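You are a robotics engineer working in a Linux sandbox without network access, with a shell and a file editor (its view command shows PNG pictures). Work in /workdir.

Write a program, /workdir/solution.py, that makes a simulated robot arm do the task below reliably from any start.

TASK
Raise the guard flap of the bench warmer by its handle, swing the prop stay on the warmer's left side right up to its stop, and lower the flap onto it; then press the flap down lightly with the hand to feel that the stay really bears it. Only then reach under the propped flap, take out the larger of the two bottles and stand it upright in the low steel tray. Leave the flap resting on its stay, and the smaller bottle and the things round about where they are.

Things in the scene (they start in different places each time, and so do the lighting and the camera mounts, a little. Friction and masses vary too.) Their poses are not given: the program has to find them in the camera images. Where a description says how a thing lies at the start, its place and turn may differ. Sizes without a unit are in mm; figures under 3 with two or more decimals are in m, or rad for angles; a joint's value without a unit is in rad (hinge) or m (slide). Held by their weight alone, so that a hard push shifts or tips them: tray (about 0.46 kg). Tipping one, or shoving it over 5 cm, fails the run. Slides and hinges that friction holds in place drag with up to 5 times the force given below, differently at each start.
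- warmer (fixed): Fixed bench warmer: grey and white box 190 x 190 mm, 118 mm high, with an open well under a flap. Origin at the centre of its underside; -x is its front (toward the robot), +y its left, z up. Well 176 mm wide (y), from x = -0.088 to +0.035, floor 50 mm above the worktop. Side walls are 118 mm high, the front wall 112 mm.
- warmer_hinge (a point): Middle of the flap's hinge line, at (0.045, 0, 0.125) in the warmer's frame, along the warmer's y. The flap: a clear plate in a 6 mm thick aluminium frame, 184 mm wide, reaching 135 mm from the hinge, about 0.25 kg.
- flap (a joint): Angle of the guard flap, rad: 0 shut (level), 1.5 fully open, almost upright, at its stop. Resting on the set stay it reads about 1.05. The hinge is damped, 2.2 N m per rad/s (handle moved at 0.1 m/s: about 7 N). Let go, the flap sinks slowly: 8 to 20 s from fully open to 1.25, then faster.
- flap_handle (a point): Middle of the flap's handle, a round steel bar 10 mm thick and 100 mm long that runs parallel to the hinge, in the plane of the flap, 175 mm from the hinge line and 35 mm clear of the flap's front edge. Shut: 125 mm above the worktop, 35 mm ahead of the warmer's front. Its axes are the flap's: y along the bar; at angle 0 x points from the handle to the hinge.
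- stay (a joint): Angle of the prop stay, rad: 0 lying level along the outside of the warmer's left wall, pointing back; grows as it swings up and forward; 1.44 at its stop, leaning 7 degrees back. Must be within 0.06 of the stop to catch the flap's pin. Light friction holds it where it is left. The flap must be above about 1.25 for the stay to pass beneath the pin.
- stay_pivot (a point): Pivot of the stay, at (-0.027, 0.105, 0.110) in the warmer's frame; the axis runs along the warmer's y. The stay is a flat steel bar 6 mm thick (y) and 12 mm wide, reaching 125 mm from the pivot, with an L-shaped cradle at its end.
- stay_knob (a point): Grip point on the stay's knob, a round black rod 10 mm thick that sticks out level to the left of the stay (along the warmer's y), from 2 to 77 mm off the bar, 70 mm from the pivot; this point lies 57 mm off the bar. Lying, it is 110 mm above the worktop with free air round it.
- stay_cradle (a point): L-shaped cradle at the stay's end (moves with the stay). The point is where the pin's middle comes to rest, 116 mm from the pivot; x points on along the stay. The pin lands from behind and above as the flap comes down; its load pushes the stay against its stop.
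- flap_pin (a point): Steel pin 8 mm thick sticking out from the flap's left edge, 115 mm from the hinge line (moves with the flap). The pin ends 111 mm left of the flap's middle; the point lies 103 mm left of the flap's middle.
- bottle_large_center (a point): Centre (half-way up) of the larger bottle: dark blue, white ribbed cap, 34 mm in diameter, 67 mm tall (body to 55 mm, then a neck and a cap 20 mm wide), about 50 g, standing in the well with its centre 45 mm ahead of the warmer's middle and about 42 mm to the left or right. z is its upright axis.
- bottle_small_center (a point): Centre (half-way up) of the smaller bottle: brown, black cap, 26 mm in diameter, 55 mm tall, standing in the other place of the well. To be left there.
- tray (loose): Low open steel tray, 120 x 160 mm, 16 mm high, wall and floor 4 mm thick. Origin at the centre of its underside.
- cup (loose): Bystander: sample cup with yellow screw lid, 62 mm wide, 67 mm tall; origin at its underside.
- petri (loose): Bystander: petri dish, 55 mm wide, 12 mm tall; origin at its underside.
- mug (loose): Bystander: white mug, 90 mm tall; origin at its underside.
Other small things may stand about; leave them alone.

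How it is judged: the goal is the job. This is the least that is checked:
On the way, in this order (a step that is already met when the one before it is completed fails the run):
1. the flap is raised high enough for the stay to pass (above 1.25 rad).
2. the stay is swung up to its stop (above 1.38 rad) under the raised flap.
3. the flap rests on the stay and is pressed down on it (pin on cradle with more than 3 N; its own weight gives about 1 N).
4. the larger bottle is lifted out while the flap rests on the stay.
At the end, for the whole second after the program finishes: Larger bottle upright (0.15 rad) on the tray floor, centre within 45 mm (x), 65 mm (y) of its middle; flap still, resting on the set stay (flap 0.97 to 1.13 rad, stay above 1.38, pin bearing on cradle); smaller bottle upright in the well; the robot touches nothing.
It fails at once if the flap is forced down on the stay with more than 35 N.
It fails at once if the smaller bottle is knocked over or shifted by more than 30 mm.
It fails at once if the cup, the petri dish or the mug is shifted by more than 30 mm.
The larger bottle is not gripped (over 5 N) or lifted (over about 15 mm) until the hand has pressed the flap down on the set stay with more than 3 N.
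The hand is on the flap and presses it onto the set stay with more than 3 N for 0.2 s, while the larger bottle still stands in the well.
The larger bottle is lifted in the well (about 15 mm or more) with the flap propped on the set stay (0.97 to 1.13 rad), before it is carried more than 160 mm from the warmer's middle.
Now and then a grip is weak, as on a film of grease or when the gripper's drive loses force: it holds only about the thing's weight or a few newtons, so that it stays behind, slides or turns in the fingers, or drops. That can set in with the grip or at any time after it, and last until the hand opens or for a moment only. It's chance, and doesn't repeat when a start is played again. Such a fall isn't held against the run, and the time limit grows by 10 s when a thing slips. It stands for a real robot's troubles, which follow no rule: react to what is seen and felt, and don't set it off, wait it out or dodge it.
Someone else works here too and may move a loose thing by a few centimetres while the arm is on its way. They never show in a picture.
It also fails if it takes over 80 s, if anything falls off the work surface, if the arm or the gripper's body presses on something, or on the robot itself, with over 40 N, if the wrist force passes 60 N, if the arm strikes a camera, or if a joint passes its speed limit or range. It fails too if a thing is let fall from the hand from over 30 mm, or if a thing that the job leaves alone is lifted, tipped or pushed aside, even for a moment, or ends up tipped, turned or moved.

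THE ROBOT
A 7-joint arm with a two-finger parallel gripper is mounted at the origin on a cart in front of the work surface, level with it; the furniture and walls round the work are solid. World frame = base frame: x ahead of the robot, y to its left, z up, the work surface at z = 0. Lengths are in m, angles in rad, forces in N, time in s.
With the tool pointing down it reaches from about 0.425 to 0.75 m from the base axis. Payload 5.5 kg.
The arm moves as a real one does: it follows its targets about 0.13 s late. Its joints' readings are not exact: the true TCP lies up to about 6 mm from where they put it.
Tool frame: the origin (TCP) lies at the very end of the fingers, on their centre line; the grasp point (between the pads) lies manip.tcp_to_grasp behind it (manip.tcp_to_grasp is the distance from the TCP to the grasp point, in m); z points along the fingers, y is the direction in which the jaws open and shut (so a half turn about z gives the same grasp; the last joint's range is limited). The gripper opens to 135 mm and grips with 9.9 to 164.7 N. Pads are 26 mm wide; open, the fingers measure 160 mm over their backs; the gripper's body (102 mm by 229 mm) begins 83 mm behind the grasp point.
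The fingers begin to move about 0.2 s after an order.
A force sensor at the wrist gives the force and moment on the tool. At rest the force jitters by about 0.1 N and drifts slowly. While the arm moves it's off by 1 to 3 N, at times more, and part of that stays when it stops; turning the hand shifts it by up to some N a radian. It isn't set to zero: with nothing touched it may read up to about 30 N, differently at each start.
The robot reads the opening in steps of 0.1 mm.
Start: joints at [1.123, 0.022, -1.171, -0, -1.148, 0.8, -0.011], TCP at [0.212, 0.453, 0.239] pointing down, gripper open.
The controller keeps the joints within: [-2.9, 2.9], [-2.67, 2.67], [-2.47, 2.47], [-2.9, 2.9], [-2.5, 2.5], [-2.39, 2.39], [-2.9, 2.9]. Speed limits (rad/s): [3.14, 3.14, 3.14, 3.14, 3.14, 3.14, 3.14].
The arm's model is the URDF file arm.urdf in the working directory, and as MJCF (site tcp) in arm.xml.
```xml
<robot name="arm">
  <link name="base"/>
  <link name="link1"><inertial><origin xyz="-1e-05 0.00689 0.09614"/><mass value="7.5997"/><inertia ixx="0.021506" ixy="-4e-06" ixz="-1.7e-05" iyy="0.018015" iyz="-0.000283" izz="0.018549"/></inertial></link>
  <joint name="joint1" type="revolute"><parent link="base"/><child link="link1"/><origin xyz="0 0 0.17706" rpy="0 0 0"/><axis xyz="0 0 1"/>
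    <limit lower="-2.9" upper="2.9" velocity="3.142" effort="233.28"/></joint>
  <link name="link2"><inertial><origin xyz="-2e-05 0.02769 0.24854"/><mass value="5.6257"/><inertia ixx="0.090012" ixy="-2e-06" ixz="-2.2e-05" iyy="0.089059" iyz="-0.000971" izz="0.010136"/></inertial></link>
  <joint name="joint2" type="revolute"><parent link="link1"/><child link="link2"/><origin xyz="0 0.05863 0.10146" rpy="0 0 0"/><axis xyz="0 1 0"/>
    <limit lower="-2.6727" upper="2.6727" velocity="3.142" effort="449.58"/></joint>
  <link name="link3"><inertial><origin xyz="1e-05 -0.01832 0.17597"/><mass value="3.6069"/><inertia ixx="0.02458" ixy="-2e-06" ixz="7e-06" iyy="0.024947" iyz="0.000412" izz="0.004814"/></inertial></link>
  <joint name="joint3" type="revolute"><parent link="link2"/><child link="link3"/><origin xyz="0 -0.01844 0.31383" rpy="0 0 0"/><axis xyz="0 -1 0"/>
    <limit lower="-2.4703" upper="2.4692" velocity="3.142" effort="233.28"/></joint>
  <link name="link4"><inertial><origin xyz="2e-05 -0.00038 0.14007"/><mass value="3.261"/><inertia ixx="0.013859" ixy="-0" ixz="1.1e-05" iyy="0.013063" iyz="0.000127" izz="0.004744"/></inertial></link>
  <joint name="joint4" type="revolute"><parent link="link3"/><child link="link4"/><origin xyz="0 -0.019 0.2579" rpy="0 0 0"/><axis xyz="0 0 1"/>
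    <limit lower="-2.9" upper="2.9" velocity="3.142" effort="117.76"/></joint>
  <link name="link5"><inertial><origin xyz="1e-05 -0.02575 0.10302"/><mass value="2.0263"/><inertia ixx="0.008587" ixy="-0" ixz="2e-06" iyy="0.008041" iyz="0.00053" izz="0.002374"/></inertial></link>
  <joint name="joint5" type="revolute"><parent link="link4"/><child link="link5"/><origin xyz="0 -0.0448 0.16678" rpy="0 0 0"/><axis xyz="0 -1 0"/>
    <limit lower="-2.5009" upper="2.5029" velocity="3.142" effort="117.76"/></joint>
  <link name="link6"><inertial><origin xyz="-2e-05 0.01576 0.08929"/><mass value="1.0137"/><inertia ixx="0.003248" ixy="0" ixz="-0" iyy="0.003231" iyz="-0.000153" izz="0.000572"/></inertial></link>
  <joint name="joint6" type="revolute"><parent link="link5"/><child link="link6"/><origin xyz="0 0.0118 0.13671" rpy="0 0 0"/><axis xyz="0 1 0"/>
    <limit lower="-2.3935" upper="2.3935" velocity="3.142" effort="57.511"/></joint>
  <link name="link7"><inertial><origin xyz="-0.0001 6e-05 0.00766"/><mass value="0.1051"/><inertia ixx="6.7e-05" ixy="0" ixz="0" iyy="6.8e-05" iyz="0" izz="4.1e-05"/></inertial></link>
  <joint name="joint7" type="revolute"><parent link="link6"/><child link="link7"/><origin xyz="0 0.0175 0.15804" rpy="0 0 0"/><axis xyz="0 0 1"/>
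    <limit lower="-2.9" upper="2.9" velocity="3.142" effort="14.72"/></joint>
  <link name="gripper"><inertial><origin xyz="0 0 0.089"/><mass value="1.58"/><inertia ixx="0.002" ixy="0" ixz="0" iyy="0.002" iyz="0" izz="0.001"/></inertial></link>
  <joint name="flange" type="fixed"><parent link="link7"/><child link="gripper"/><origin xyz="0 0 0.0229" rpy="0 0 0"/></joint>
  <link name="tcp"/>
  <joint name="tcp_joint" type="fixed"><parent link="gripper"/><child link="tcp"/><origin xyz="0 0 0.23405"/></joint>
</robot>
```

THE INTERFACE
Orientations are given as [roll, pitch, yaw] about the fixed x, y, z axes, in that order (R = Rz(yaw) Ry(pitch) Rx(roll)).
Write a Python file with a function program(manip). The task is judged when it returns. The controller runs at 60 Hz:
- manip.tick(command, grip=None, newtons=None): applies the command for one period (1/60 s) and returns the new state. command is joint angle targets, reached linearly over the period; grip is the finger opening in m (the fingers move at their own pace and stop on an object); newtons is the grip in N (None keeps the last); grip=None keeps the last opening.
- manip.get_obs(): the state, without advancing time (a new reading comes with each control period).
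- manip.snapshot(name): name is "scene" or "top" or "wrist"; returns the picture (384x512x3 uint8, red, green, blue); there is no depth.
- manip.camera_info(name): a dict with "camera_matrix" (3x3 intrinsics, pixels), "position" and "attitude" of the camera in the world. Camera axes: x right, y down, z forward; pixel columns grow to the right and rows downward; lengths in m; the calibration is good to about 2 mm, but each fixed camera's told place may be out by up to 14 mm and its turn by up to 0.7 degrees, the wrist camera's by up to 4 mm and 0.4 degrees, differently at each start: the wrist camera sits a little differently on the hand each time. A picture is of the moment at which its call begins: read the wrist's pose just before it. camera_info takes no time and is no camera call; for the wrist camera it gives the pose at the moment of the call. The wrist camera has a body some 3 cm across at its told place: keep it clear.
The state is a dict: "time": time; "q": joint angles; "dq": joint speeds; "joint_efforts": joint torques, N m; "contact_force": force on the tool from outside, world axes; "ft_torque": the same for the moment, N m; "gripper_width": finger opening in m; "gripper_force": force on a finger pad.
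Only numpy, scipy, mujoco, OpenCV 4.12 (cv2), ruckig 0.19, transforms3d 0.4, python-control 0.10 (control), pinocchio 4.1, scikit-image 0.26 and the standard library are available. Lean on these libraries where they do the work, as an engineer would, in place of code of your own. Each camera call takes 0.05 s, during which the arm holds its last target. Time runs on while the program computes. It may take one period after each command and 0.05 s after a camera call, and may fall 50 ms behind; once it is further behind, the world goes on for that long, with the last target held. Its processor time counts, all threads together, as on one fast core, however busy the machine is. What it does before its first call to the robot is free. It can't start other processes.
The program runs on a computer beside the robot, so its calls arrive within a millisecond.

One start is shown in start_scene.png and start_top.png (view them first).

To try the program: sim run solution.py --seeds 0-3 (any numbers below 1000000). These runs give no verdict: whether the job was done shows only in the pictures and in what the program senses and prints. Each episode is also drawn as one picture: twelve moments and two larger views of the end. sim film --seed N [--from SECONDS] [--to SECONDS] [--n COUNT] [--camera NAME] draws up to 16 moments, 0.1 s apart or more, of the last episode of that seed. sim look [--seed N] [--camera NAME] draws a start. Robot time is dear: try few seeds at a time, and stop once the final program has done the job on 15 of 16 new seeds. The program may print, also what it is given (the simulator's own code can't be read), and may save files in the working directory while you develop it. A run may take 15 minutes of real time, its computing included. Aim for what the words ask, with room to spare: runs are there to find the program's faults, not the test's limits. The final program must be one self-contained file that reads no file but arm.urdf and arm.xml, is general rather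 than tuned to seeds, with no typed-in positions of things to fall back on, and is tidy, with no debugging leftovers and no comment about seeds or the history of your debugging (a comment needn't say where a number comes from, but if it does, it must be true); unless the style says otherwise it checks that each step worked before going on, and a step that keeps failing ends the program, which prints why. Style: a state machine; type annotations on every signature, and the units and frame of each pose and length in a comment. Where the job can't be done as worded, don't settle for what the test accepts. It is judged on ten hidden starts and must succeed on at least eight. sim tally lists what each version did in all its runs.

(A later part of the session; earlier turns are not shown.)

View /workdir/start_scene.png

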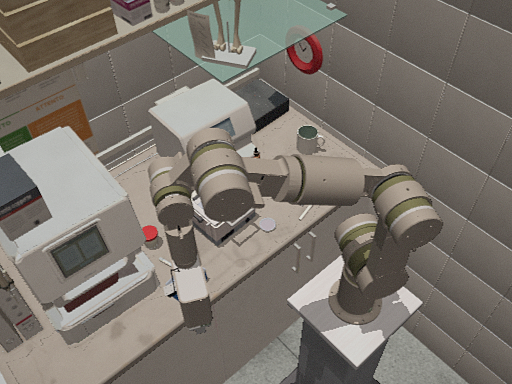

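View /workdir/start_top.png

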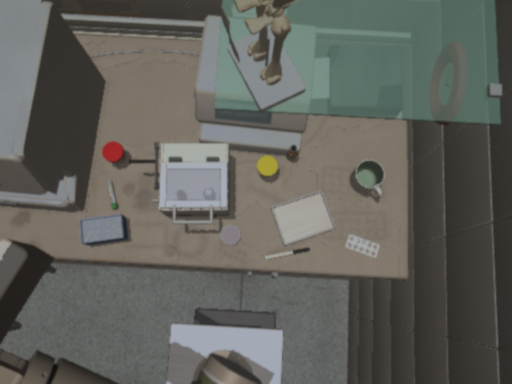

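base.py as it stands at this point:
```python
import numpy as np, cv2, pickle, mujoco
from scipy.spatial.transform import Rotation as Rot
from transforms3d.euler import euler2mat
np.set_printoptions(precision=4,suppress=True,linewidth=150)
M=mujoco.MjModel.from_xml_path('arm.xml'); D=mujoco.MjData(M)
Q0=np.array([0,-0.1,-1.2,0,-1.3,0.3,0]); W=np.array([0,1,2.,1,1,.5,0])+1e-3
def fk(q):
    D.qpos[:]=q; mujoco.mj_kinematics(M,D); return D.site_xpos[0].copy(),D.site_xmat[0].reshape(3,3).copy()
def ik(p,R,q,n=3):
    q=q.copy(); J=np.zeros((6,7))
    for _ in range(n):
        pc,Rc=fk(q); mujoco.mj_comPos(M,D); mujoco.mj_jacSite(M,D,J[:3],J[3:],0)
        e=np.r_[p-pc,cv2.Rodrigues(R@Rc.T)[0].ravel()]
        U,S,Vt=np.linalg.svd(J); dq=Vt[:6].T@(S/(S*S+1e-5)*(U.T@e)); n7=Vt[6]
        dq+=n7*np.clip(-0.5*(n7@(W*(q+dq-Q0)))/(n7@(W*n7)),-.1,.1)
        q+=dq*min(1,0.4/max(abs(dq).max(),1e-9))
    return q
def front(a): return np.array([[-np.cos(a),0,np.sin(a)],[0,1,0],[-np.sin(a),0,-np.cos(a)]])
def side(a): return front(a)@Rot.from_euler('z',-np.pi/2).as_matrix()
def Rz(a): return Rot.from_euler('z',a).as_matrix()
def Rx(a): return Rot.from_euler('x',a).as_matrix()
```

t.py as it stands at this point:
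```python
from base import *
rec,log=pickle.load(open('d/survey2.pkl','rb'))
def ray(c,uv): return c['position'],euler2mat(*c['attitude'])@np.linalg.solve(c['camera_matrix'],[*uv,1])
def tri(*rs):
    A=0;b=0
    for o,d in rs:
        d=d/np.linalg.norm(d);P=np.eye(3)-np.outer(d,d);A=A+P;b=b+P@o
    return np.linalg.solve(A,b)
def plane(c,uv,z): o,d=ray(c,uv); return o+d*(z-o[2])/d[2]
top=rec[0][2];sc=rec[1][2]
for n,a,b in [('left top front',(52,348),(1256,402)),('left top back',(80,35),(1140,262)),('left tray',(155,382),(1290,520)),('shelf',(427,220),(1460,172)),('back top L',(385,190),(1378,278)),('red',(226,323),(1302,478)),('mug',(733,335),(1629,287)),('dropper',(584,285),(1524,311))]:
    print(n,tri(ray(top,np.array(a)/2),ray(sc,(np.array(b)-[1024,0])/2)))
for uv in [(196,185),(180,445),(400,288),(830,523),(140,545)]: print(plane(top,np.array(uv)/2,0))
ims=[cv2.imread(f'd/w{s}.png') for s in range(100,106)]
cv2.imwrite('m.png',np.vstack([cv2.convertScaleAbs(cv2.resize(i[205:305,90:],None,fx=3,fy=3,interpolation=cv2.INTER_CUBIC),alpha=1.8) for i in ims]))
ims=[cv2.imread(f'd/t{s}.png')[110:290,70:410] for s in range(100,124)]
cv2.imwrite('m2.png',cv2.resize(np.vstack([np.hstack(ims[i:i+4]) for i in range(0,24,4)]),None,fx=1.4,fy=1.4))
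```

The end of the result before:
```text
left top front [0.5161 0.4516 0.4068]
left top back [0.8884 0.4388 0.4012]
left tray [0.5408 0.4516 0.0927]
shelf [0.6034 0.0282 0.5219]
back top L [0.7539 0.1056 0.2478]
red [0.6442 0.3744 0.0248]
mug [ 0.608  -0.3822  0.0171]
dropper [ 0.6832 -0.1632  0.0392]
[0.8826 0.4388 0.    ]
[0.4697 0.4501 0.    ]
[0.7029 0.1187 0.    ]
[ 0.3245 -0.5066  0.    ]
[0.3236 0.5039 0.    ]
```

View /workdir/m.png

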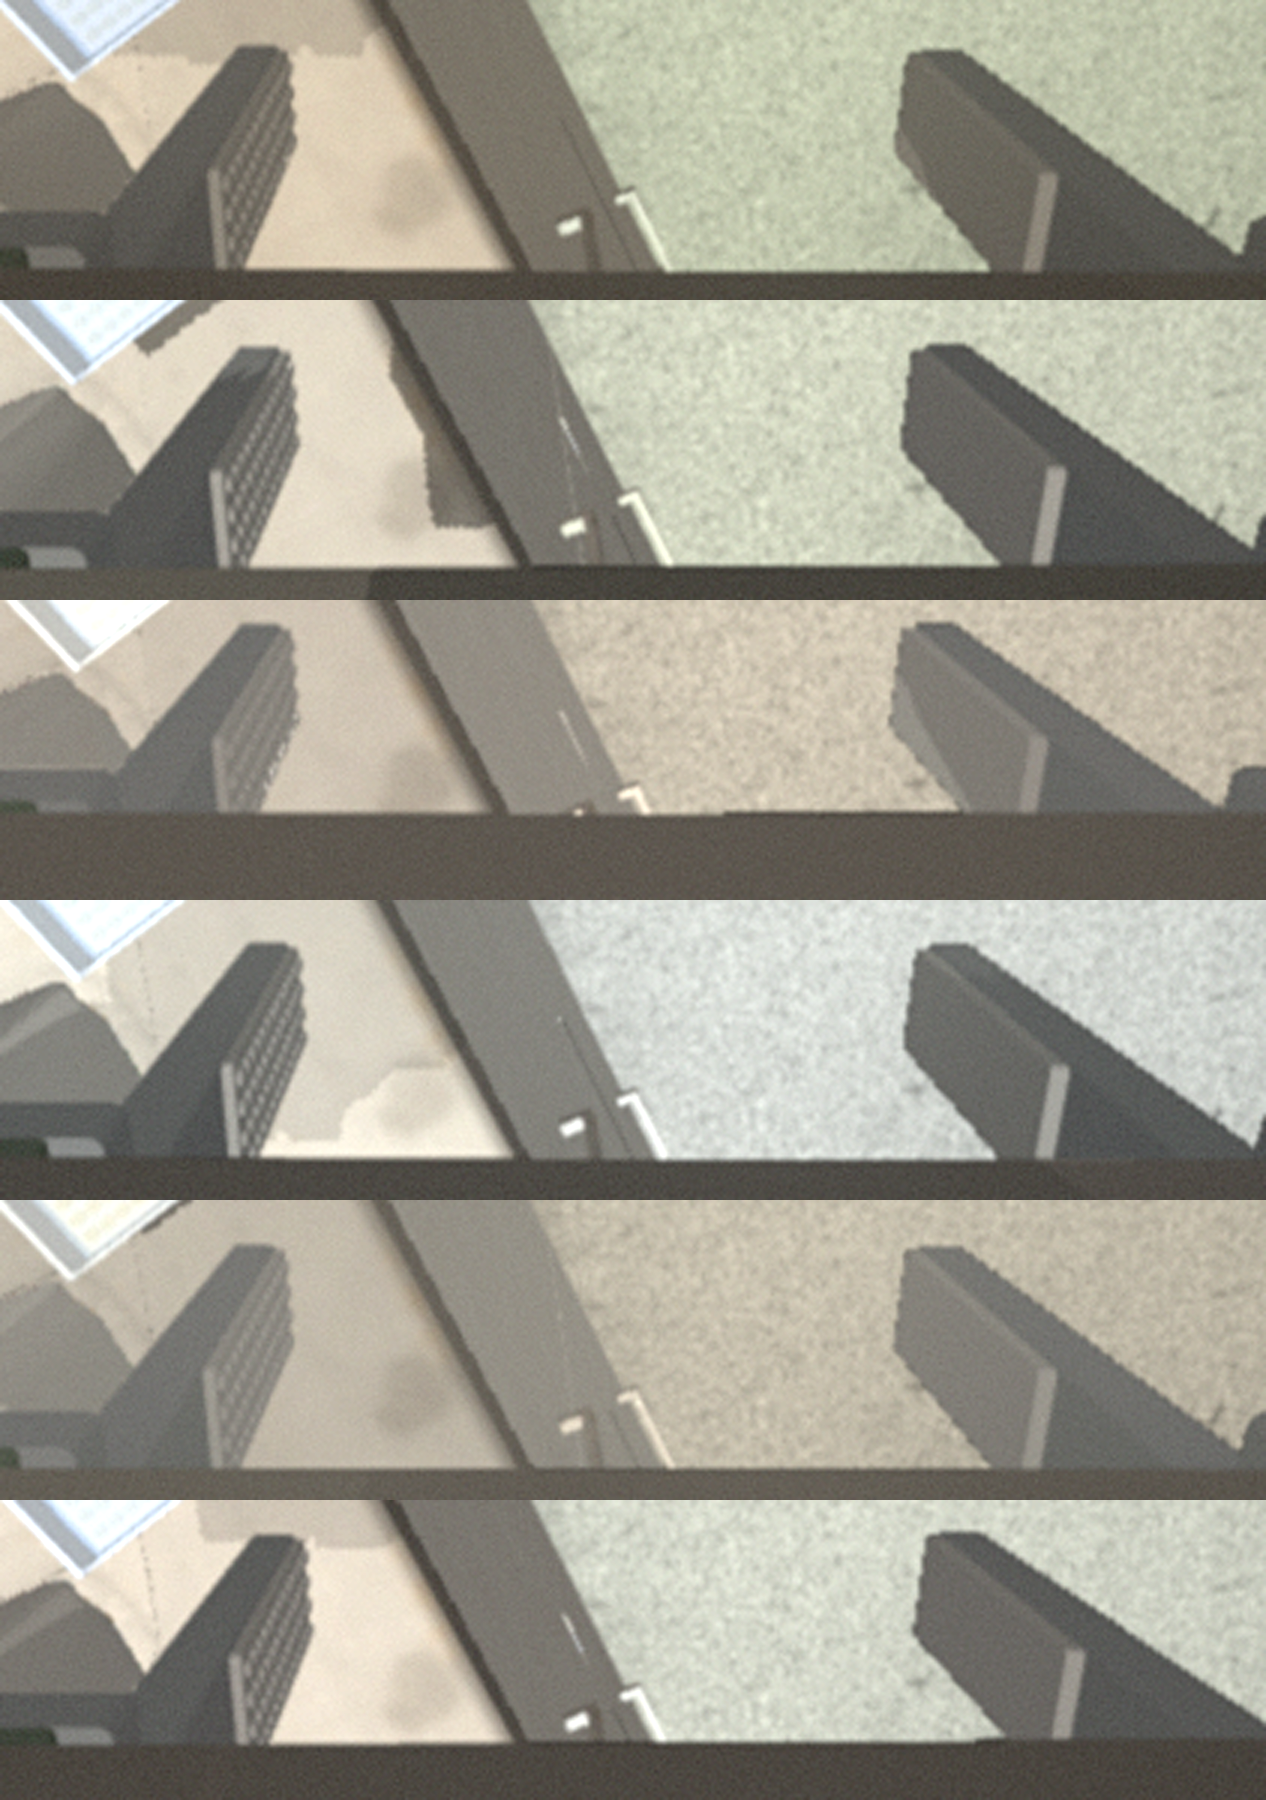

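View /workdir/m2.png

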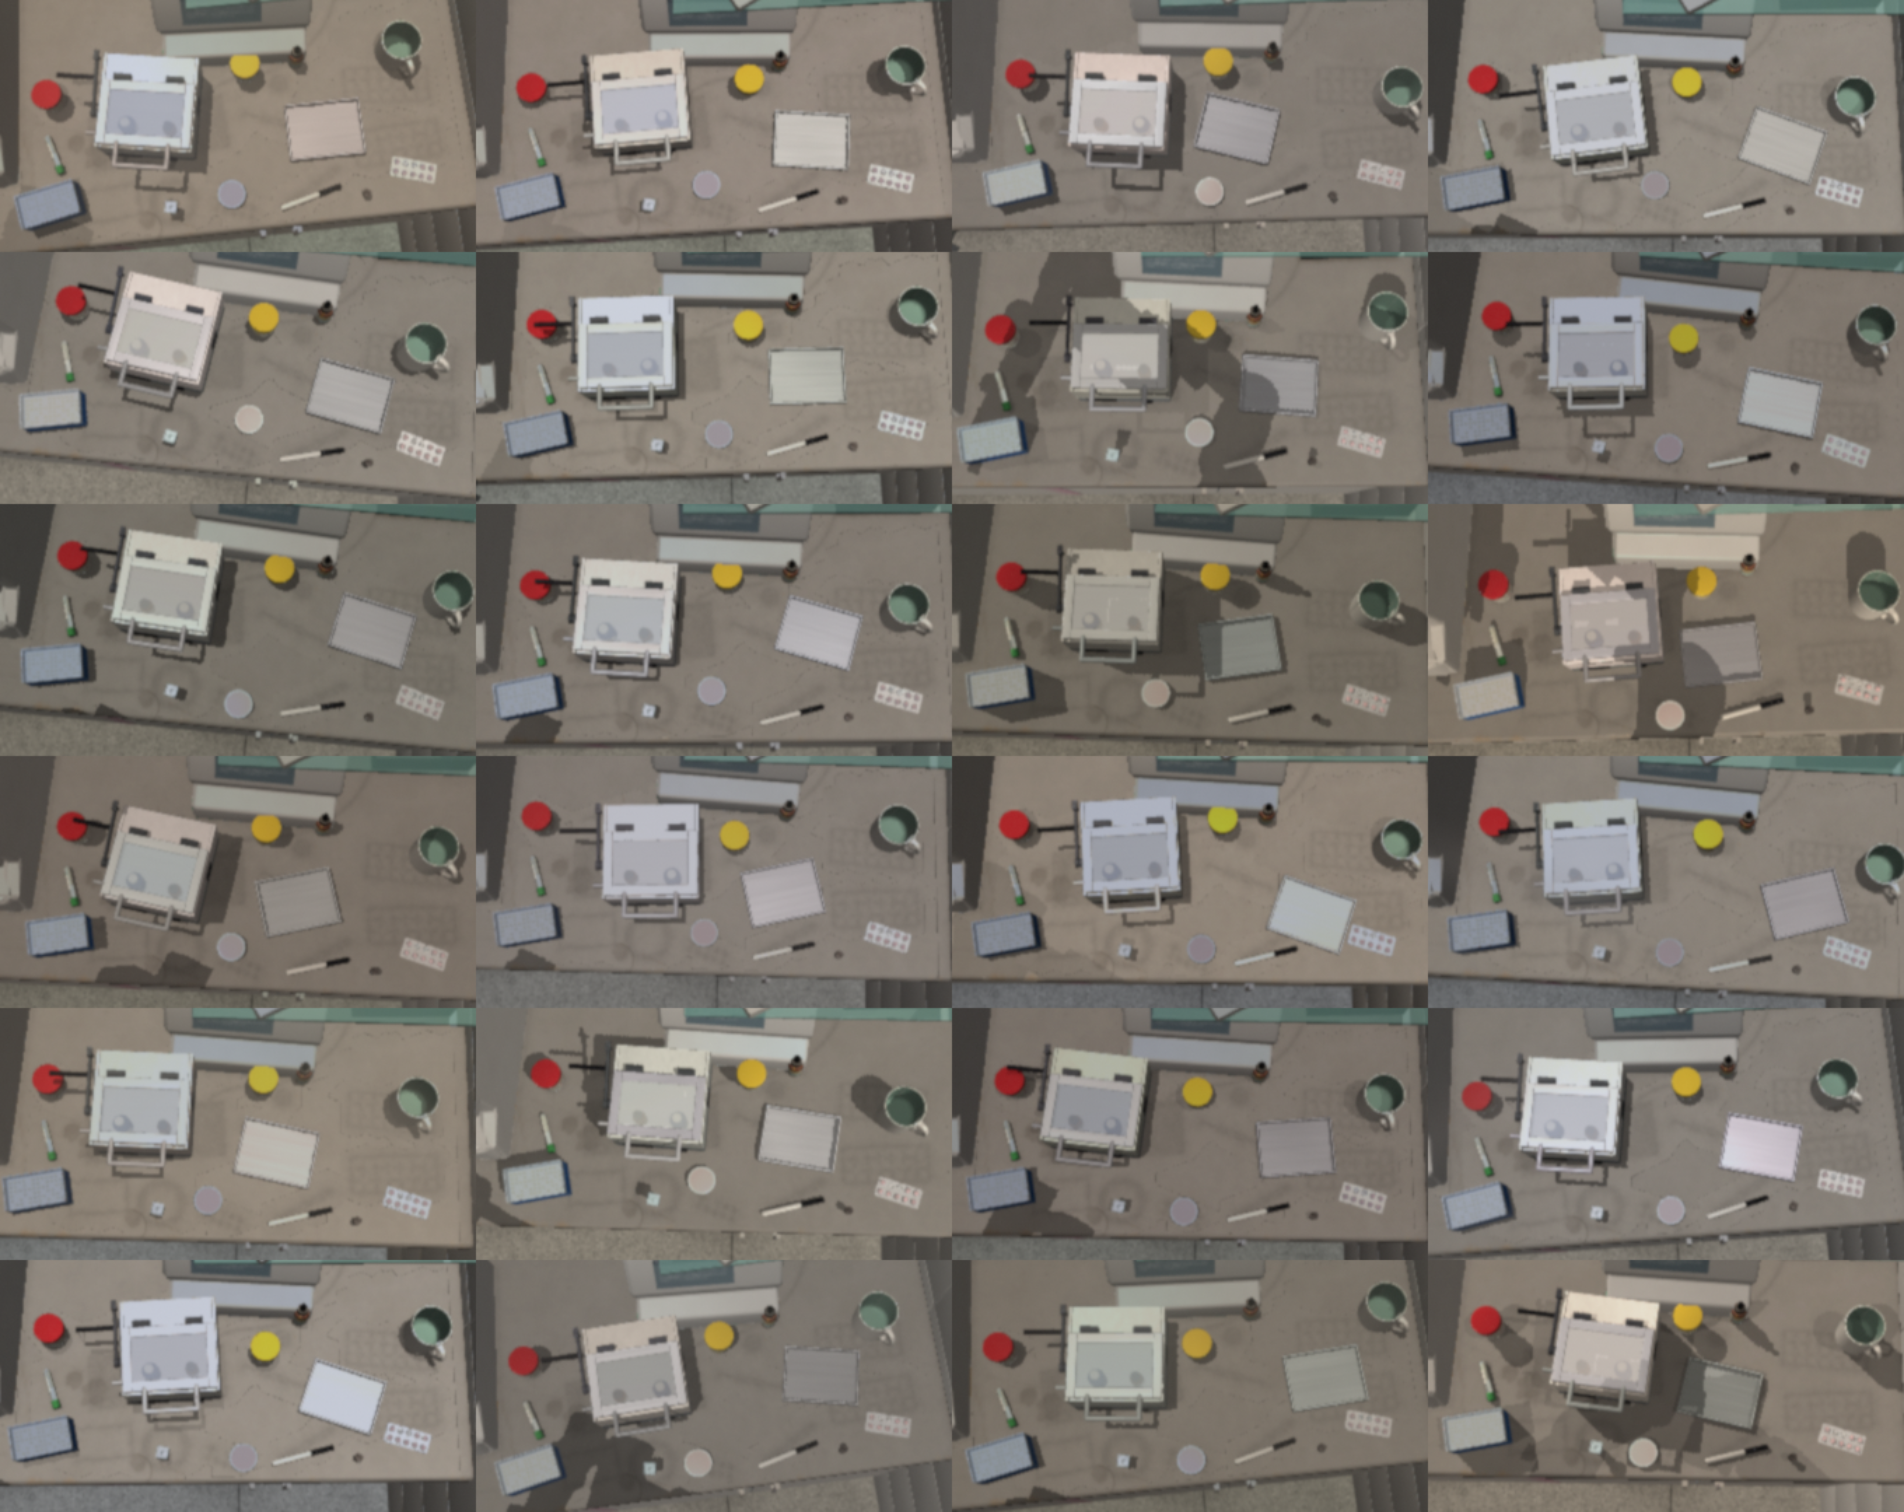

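```bash
cd /workdir; for s in $(seq 124 170); do sim look --seed $s --camera wrist | awk '{print $2}' | xargs -I{} mv {} d/w$s.png; sim look --seed $s --camera top | awk '{print $2}' | xargs -I{} mv {} d/t$s.png; done; cat > t.py <<'E'
from base import *
import glob
rec,log=pickle.load(open('d/survey2.pkl','rb'))
_,o,c,_=rec[2]; p,R=fk(o['q']); pc=R.T@(c['position']-p); Rc=R.T@euler2mat(*c['attitude']); K=c['camera_matrix']
ims=[cv2.cvtColor(cv2.imread(f),cv2.COLOR_BGR2GRAY).astype('f4') for f in sorted(glob.glob('d/w1*.png'))]
out=[]
for x0,x1 in ((130,205),(375,480)):
    T=ims[0][212:280,x0:x1]; sh=[]
    def g(i): 
        a=cv2.GaussianBlur(np.log(i+5),(0,0),1); return np.minimum(np.hypot(cv2.Sobel(a,-1,1,0),cv2.Sobel(a,-1,0,1)),.8)
    T=g(ims[0])[212:250,x0+25*(x0<200):x1-50*(x0>200)]
    for i in ims:
        r=cv2.matchTemplate(cv2.resize(g(i)[197:265,x0+25*(x0<200)-15:x1-50*(x0>200)+15],None,fx=4,fy=4),cv2.resize(T,None,fx=4,fy=4),cv2.TM_CCOEFF_NORMED); sh.append(np.array(cv2.minMaxLoc(r)[3])/4-15)
    sh=np.array(sh); print(sh.mean(0),sh.std(0),sh.min(0),sh.max(0)); sh-=sh.mean(0)
    m=np.mean([cv2.warpAffine(i,np.array([[1,0,-s[0]],[0,1,-s[1]]]),(512,384)) for i,s in zip(ims,sh)],0)
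    im=cv2.resize(m[210:300,x0:x1],None,fx=10,fy=10,interpolation=cv2.INTER_CUBIC); im=cv2.cvtColor(cv2.convertScaleAbs(im,alpha=2),cv2.COLOR_GRAY2BGR)
    s=-1 if x0<200 else 1
    def pr(P): u=K@Rc.T@(np.array(P)-pc); u=u[:2]/u[2]; return tuple(((u-[x0,210]+.5)*10).astype(int))
    w=.0676
    for a,b in [((.013,s*w,0),(-.013,s*w,0)),((.013,s*w,0),(.013,s*(w+.01),0)),((.013,s*w,0),(.013,s*w,-.05)),((.013,s*(w+.01),0),(.013,s*(w+.0125),-.05)),((-.013,s*w,0),(-.013,s*w,-.04))]: cv2.line(im,pr(a),pr(b),(0,0,255))
    out.append(im)
cv2.imwrite('m.png',np.hstack(out))
E
python t.py
```

View /workdir/m.png

```text
[ 0.3169 -3.6796] [2.7444 3.0472] [ -8.  -10.5] [6.25 3.25]
[ 0.4049 -4.1937] [3.1895 3.9965] [ -7.   -10.75] [ 7.25 11.5 ]
```

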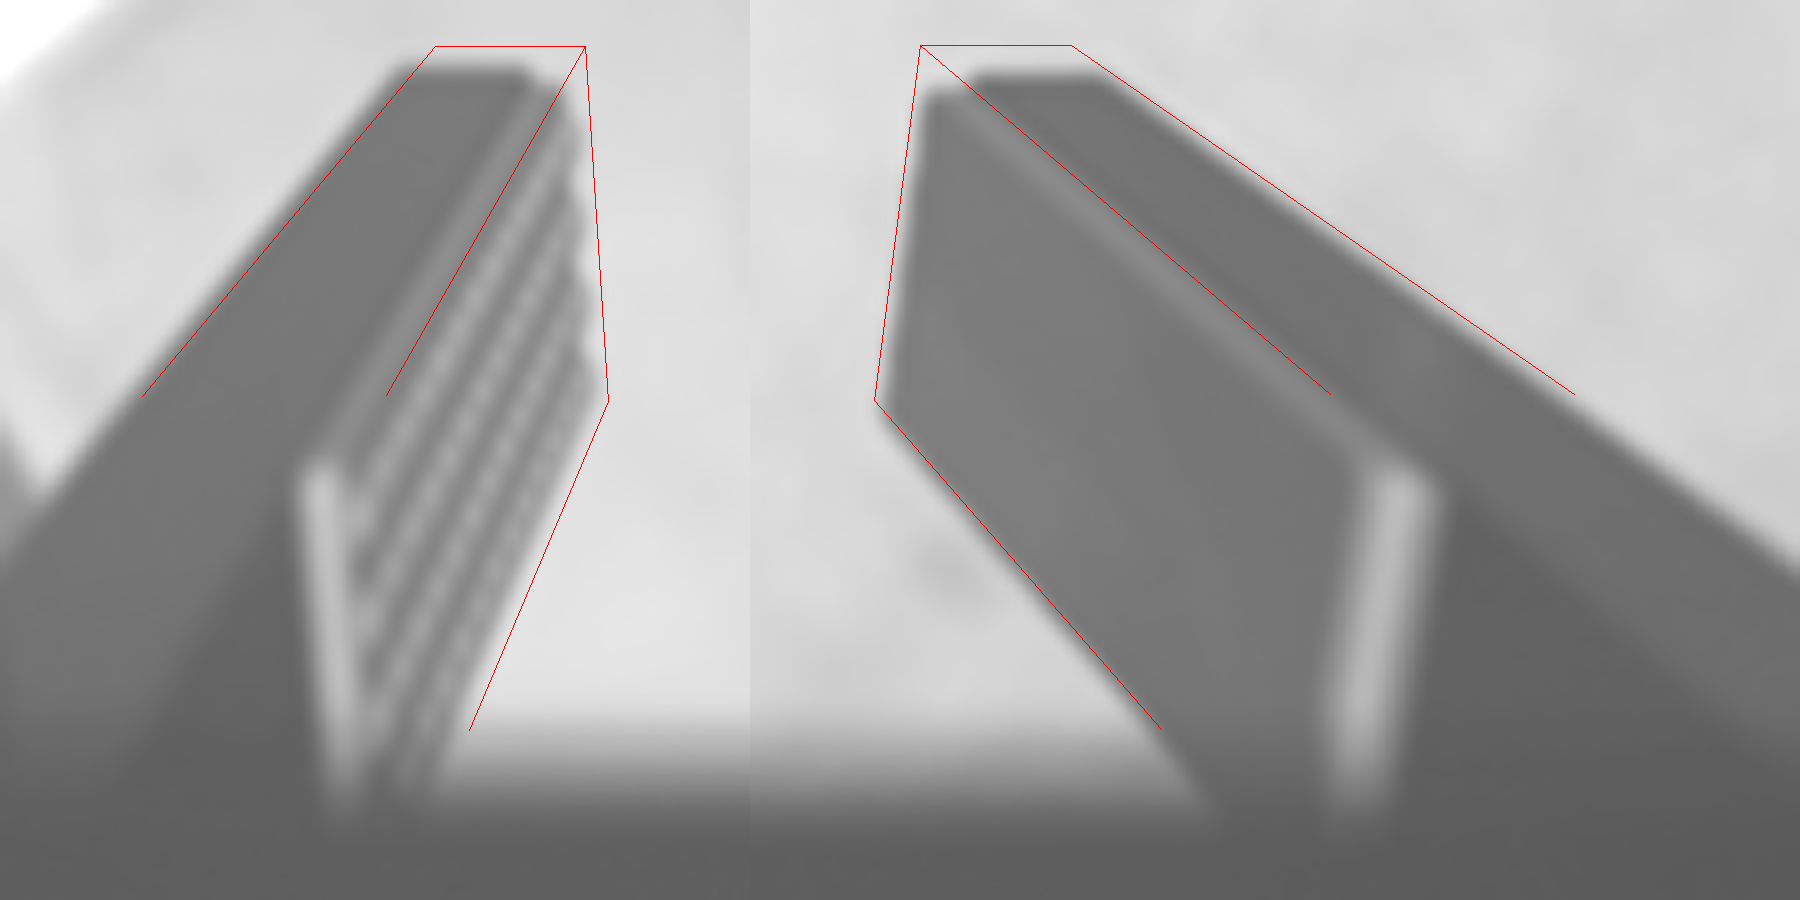

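```bash
cd /workdir; cat > vis.py <<'E'
from base import *
from dataclasses import dataclass
from scipy.ndimage import map_coordinates
HINGE=np.array([.045,0,.125]); PIVOT=np.array([-.027,.105,.110])
def rotv(v): return cv2.Rodrigues(np.asarray(v,float))[0]
def flap_pt(a,r,y=0.,h=0.): return HINGE+np.array([-r*np.cos(a)+h*np.sin(a),y,r*np.sin(a)+h*np.cos(a)])
def stay_pt(a,r,y=0.): return PIVOT+np.array([r*np.cos(a),y,r*np.sin(a)])
def edges(rods,step=.006):
    rows=[]
    for k,(a,b,r,dark) in enumerate(rods):
        a,b=np.array(a,float),np.array(b,float); L=np.linalg.norm(b-a); n=max(3,round(L/step))
        for s in ((-1,1) if r else (1,)):
            rows.append(np.c_[np.linspace(a,b,n),np.tile(np.r_[(b-a)/L,s*r,s*dark,k+.25*(s+1)],(n,1))])
    return np.vstack(rows)
def warmer_rods(stay):
    R=[(flap_pt(0,.175,-.04),flap_pt(0,.175,.04),.005,0),
       ((.095,-.085,.118),(.095,.085,.118),0,0),
       (stay_pt(stay,.07,.012),stay_pt(stay,.07,.075),.005,1)]
    for s in (-1,1):
        R+=[(flap_pt(0,.145,s*.05),flap_pt(0,.167,s*.05),.0045,0),
            ((.045,s*.039,.125),(.045,s*.067,.125),.006,1),
            ((.045,s*.095,.118),(.09,s*.095,.118),0,0),
            ((-.065,s*.075,.128),(.015,s*.075,.128),0,0),
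            ((.042,s*.036,.130),(.048,s*.036,.130),0,0),((.042,s*.070,.130),(.048,s*.070,.130),0,0),
            ]
    R+=[((-.072,-.07,.128),(-.072,.07,.128),0,0),((.02,-.07,.128),(.02,.07,.128),0,0),(flap_pt(0,.115,.098),flap_pt(0,.115,.109),.004,0)]
    return R
def finger_rods(w):
    R=[]
    for s in (-1,1):
        y=s*w/2
        for a,b in [((.013,y+s*.0035,0),(.013,y+s*.009,0)),((.013,y+s*.0102,-.004),(.013,y+s*.0125,-.045)),((-.011,y,0),(.008,y,0)),((-.013,y,-.004),(-.013,y,-.03))]:
            R.append((a,b,0,0))
    return R
def project(K,pos,R,P):
    u=(P-pos)@R@K.T; return u[...,:2]/u[...,2:]
def outline(K,pos,R,E):
    n=np.cross(E[:,3:6],E[:,:3]-pos); n/=np.linalg.norm(n,axis=1,keepdims=True)
    P=E[:,:3]+n*E[:,6:7]; u=project(K,pos,R,P); t=project(K,pos,R,P+1e-3*E[:,3:6])-u
    t/=np.linalg.norm(t,axis=1,keepdims=True)
    return u,np.c_[t[:,1],-t[:,0]]
def hand_mask(K,pos,R,w):
    m=np.ones((384,512),np.uint8); m[268:]=0
    for s in (-1,1):
        P=np.array([(x,s*(w/2+y),z) for x in (-.017,.017) for z,ys in ((.004,(-.004,.014)),(-.09,(-.004,.024))) for y in ys])
        cv2.fillConvexPoly(m,cv2.convexHull(project(K,pos,R,P).astype(np.int32)),0)
    return m
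def measure(gray,u,n,dark,reach):
    s=np.arange(-reach-1,reach+1.01,.5); t=np.c_[-n[:,1],n[:,0]]
    g=u[:,None,None]+s[None,:,None,None]*n[:,None,None]+np.array([-1.5,0,1.5])[None,None,:,None]*t[:,None,None]
    I=map_coordinates(gray,[g[...,1],g[...,0]],order=1,mode='nearest').mean(2)
    d=I[:,2:]-I[:,:-2]; d=np.where(dark[:,None]==0,abs(d),d*dark[:,None]); s=s[1:-1]
    pk=(d[:,1:-1]>=d[:,:-2])&(d[:,1:-1]>d[:,2:])
    sc=pk*np.sqrt(np.maximum(d[:,1:-1],0))*np.exp(-.5*(s[1:-1]/reach)**2)
    j=sc.argmax(1)+1; i=np.arange(len(u)); a,b,c=d[i,j-1],d[i,j],d[i,j+1]
    off=s[j]+.25*np.clip((a-c)/np.minimum(a-2*b+c,-1e-6),-1,1)
    return off,np.clip((b-1.5)/5,0,1)*(sc.max(1)>0)
E
cat > t.py <<'E'
from vis import *
import time
from scipy.optimize import least_squares
rec,log=pickle.load(open('d/survey2.pkl','rb'))
w=[r for r in rec if r[0]=='wrist'][1:6]
_,o,c,_=w[0]; p,R=fk(o['q']); pc=R.T@(c['position']-p); Rc=R.T@euler2mat(*c['attitude']); K=c['camera_matrix']
grays=[cv2.GaussianBlur(cv2.cvtColor(r[3],cv2.COLOR_RGB2GRAY).astype('f4'),(0,0),.6) for r in w]
x0=np.r_[.556,.1234,-.16,0.,np.zeros(13),0]; sig=np.r_[.02,.02,.1,.2,[.002]*3,[.005]*3,[.003]*7,.01]
def cam(x,r):
    p,R=fk(r[1]['q']+x[10:17]); Rw=Rz(x[2]); K2=K.copy(); K2[[0,1],[0,1]]*=1+x[17]
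    return K2,Rw.T@(p+R@(pc+x[4:7])-[x[0],x[1],0]),Rw.T@R@Rc@rotv(x[7:10])
x=x0.copy()
for reach in (8,6,4,3,2,2):
    obs=[]; E=edges(warmer_rods(x[3]))
    for r,g in zip(w,grays):
        u,n=outline(*cam(x,r),E); m=hand_mask(K,pc,Rc,r[1]['gripper_width'])
        ok=(u>3).all(1)&(u<[508,380]).all(1); ok[ok]=m[u[ok,1].astype(int),u[ok,0].astype(int)]>0
        off,wt=measure(g,u,n,E[:,7],reach); obs.append((u+off[:,None]*n,n,wt*ok))
    def res(x):
        E=edges(warmer_rods(x[3]))
        return np.concatenate([((outline(*cam(x,r),E)[0]-u)*n).sum(1)*wt for r,(u,n,wt) in zip(w,obs)])
    r0=res(x); rw=1/np.sqrt(1+(r0/(reach/3))**2)
    x=least_squares(lambda x:np.r_[res(x)*rw,(x-x0)/sig*2],x,x_scale=sig).x
    print(reach,x,np.median(abs(res(x)[res(x)!=0])))
rr=res(x).reshape(len(w),-1)
for k in np.unique(E[:,8]): print(k,[ (round(float((r*o[2])[E[:,8]==k].sum()/(o[2][E[:,8]==k]**2).sum()),1) if o[2][E[:,8]==k].sum()>1 else None) for r,o in zip(rr,obs)])
outs=[]
for r in w[:1]+w[2:]:
    im=cv2.convertScaleAbs(cv2.resize(r[3][:300,:,::-1],None,fx=2,fy=2,interpolation=cv2.INTER_CUBIC),alpha=1.3)
    for u,col in ((outline(*cam(x,r),E)[0],(0,0,255)),(outline(K,pc+x[4:7],Rc@rotv(x[7:10]),edges(finger_rods(r[1]['gripper_width']),.002))[0],(0,255,0))):
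        for p in u: cv2.circle(im,tuple(((p*2+.5)*8).astype(int)),8,col,-1,shift=3)
    outs.append(im)
cv2.imwrite('m.png',np.vstack([np.hstack(outs[:2]),np.hstack(outs[2:])]))
E
python t.py
```

View /workdir/m.png

```text
8 [ 0.5561  0.1249 -0.1515  0.171   0.0014  0.0016  0.0007  0.0014 -0.0068 -0.0004 -0.      0.0014 -0.0011  0.0015  0.0021 -0.0022  0.0009 -0.0107] 1.1085517698202612
6 [ 0.5565  0.1251 -0.1486  0.2209  0.0017  0.0017  0.0011  0.0031 -0.0071  0.001  -0.      0.0019 -0.0012  0.0012  0.0031 -0.0029  0.0015 -0.0115] 0.9773856753600819
4 [ 0.5568  0.1252 -0.1472  0.2373  0.002   0.0012  0.0011  0.0035 -0.0058  0.0022 -0.      0.0016 -0.0006  0.0012  0.0031 -0.0028  0.0017 -0.0092] 0.7254015148030081
3 [ 0.5573  0.1254 -0.1463  0.2446  0.0021  0.001   0.001   0.0044 -0.0057  0.0024 -0.      0.0015  0.0003  0.0012  0.0028 -0.003   0.0017 -0.0059] 0.6508156031350438
2 [ 0.5574  0.1254 -0.1459  0.2476  0.0022  0.0008  0.0009  0.0046 -0.0052  0.0025 -0.      0.0014  0.0007  0.0012  0.0026 -0.0029  0.0016 -0.0043] 0.5675080798568977
2 [ 0.5574  0.1253 -0.1461  0.2504  0.0023  0.0007  0.0008  0.0044 -0.0051  0.0027 -0.      0.0014  0.0006  0.001   0.0024 -0.0028  0.0017 -0.0041] 0.5419507881812595
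0.0 [-0.8, 0.6, -1.1, -0.3, -1.0]
0.5 [1.1, -1.3, -0.0, 0.6, -1.1]
1.5 [None, None, -0.6, -0.2, -0.5]
2.0 [None, None, -0.3, -0.4, -0.1]
2.5 [None, None, 0.4, 0.2, 0.7]
3.0 [-1.1, -0.1, 0.3, 1.4, None]
3.5 [0.0, -1.7, -1.1, -0.5, None]
4.0 [-1.4, None, -0.8, None, None]
4.5 [-1.6, None, -2.1, None, None]
5.5 [None, 0.0, 0.5, -0.4, None]
6.5 [0.4, -0.1, -0.1, -1.3, None]
7.5 [-0.2, None, -0.7, -1.4, None]
8.5 [None, -0.2, -0.5, -0.3, None]
9.0 [-0.8, 1.7, None, None, 0.6]
9.5 [-0.3, 0.3, None, None, -0.8]
10.0 [None, None, 1.9, None, 2.2]
10.5 [1.3, None, 0.7, None, 1.5]
11.5 [None, None, 0.2, -0.9, 0.6]
12.5 [-0.4, 0.8, 0.0, 0.3, 0.5]
13.5 [None, 0.5, 0.2, -1.1, 2.0]
14.5 [None, None, -0.3, -1.0, 1.6]
15.5 [-0.4, 0.7, 0.7, -0.1, 1.8]
16.5 [0.1, -0.9, -0.3, -0.3, 0.6]
17.0 [-2.2, 0.9, None, None, -0.5]
17.5 [-0.9, -0.3, None, None, -0.1]
```

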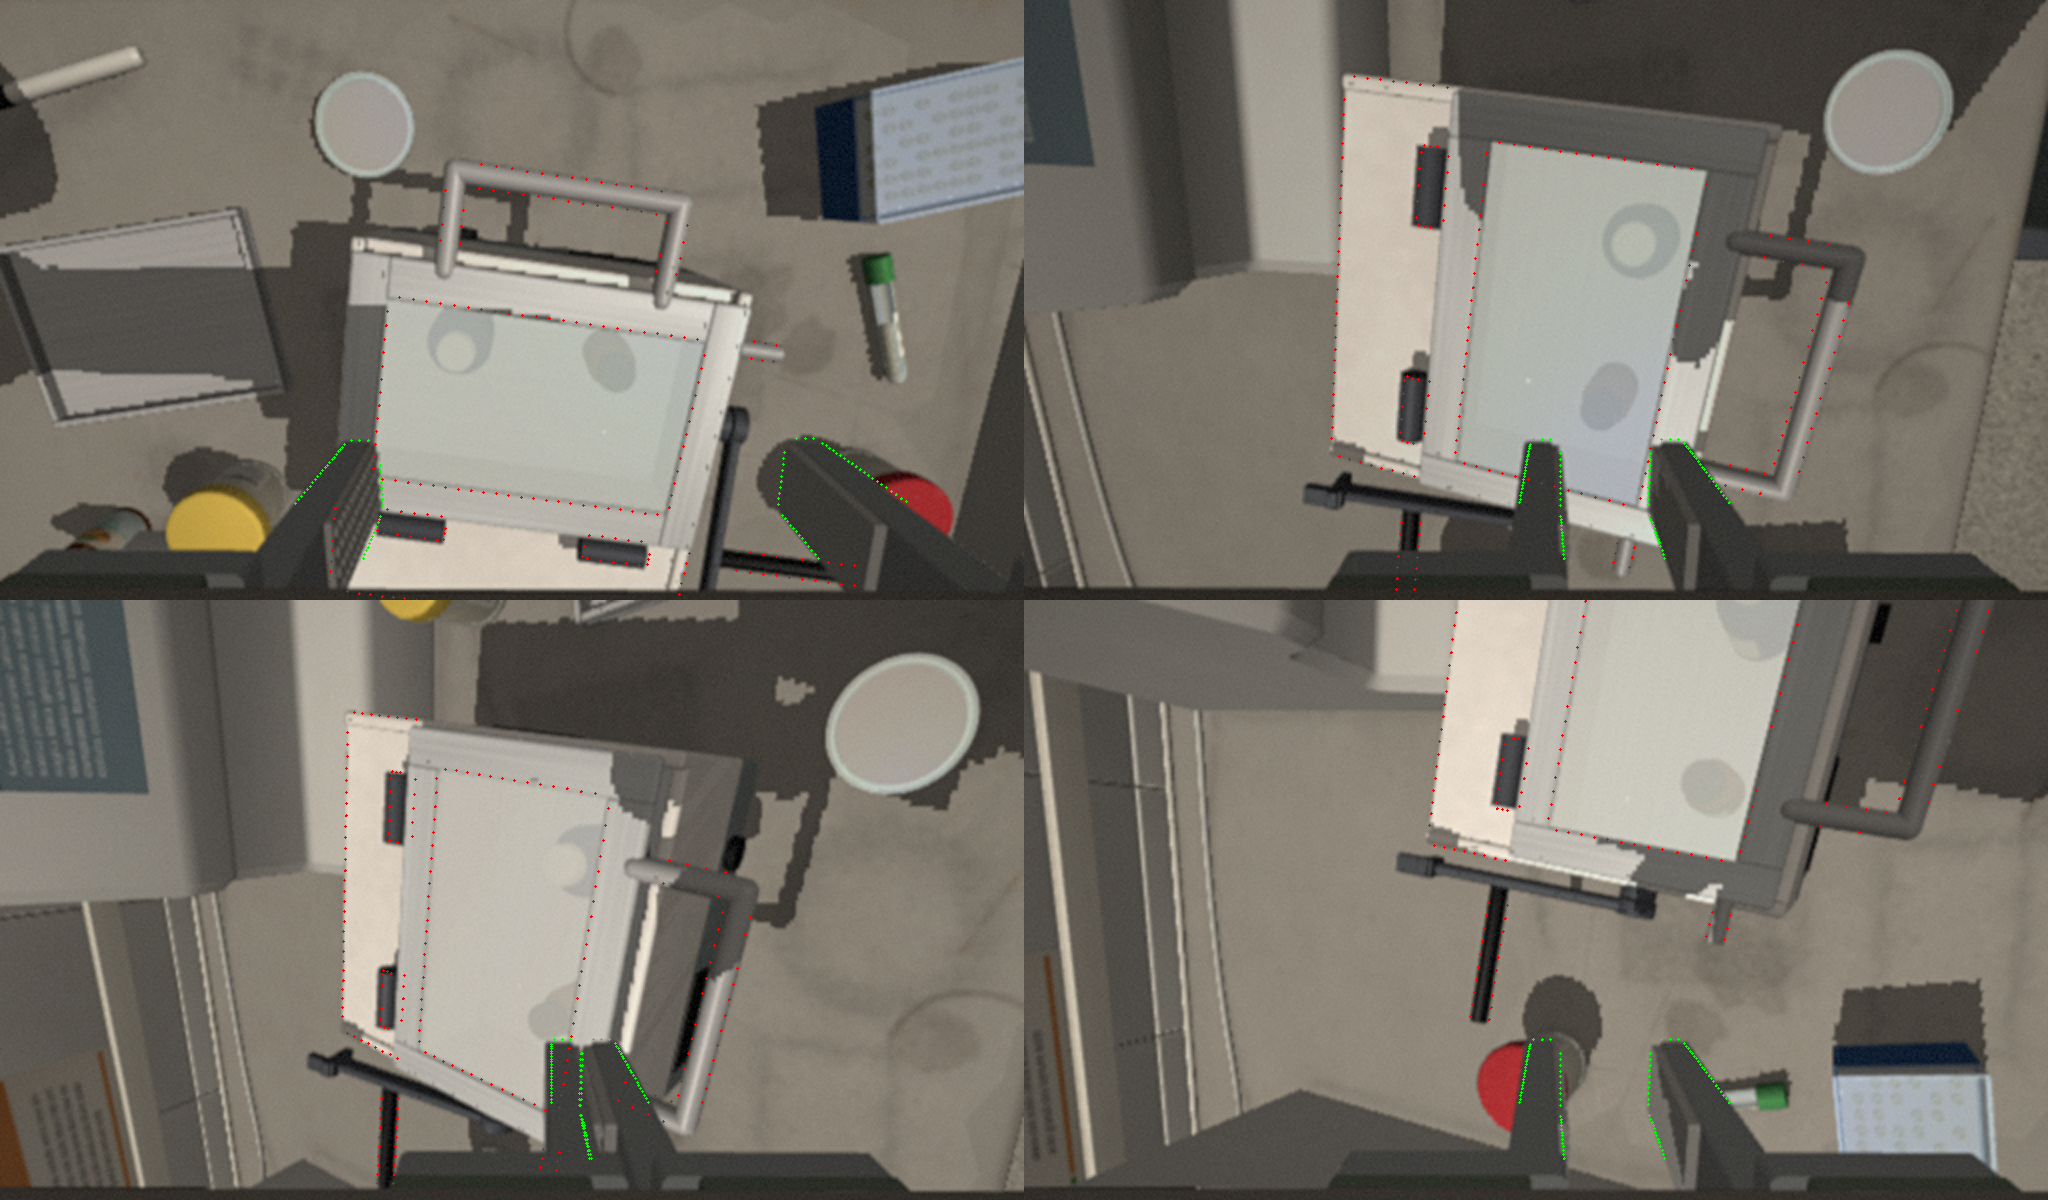

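```bash
cd /workdir; cat > t2.py <<'E'
exec(open('t.py').read().split('x=x0.copy()')[0])
import vis
names='bx bz br by0 by1 legr legy wx0 wx1 wy wz k1 flap kr hr'.split()
s0=np.array([.045,.125,.006,.036,.07,.004,.05,-.072,.02,.075,.128,0,0,.07,.005]); ss=np.array([.003]*11+[.05,.05,.0005,.001])
x0=np.r_[x0,s0]; sig=np.r_[sig,ss]; x0[:4]=.557,.125,-.147,.25
def rods(x):
    bx,bz,br,by0,by1,legr,legy,wx0,wx1,wy,wz,k1,f,kr,hr=x[18:]; stay=x[3]
    R=[(flap_pt(f,.175,-.04),flap_pt(f,.175,.04),hr,0),((.095,-.085,.118),(.095,.085,.118),0,0),(stay_pt(stay,kr,.012),stay_pt(stay,kr,.075),.005,1)]
    for s in (-1,1):
        R+=[(flap_pt(f,.145,s*legy),flap_pt(f,.167,s*legy),legr,0),((bx,s*.039,bz),(bx,s*.067,bz),br,1),((.046,s*.095,.118),(.09,s*.095,.118),0,0),
            (flap_pt(f,.111,s*wy,wz-.125),flap_pt(f,.03,s*wy,wz-.125),0,0),((.042,s*by0,.130),(.048,s*by0,.130),0,0),((.042,s*by1,.130),(.048,s*by1,.130),0,0)]
    R+=[(flap_pt(f,.045-wx,-.07,wz-.125),flap_pt(f,.045-wx,.07,wz-.125),0,0) for wx in (wx0,wx1)]+[(flap_pt(f,.115,.098),flap_pt(f,.115,.109),.004,0)]
    return R
def ol(x,r,E):
    u,n=outline(*cam(x,r),E); d=(u-K[:2,2])/313.6; return K[:2,2]+313.6*d*(1+x[29]*(d*d).sum(1,keepdims=True)),n
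x=x0.copy()
for reach in (8,6,4,3,2,2,2):
    obs=[]; E=edges(rods(x))
    for r,g in zip(w,grays):
        u,n=ol(x,r,E); m=hand_mask(K,pc,Rc,r[1]['gripper_width'])
        ok=(u>3).all(1)&(u<[508,380]).all(1); ok[ok]=m[u[ok,1].astype(int),u[ok,0].astype(int)]>0
        off,wt=measure(g,u,n,E[:,7],reach); obs.append((u+off[:,None]*n,n,wt*ok))
    def res(x):
        E=edges(rods(x))
        return np.concatenate([((ol(x,r,E)[0]-u)*n).sum(1)*wt for r,(u,n,wt) in zip(w,obs)])
    r0=res(x); rw=1/np.sqrt(1+(r0/(reach/3))**2)
    x=least_squares(lambda x:np.r_[res(x)*rw,(x-x0)/sig*1],x,x_scale=sig).x
print(reach,x[:18],dict(zip(names,x[18:].round(4).tolist())),np.median(abs(res(x)[res(x)!=0])))
rr=res(x).reshape(len(w),-1)
for k in np.unique(E[:,8]): print(k,[ (round(float((r*o[2])[E[:,8]==k].sum()/(o[2][E[:,8]==k]**2).sum()),1) if o[2][E[:,8]==k].sum()>1 else None) for r,o in zip(rr,obs)])
E
python t2.py
```

```text
Traceback (most recent call last):
  File "/workdir/t2.py", line 27, in <module>
    x=least_squares(lambda x:np.r_[res(x)*rw,(x-x0)/sig*1],x,x_scale=sig).x
      ~~~~~~~~~~~~~^^^^^^^^^^^^^^^^^^^^^^^^^^^^^^^^^^^^^^^^^^^^^^^^^^^^^^
  File "/workdir/t2.py", line 27, in <lambda>
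    x=least_squares(lambda x:np.r_[res(x)*rw,(x-x0)/sig*1],x,x_scale=sig).x
                                   ~~~^^^
  File "/workdir/t2.py", line 25, in res
    return np.concatenate([((ol(x,r,E)[0]-u)*n).sum(1)*wt for r,(u,n,wt) in zip(w,obs)])
                             ~~~~~~~~~~~~^~
ValueError: operands could not be broadcast together with shapes (214,2) (216,2)
```

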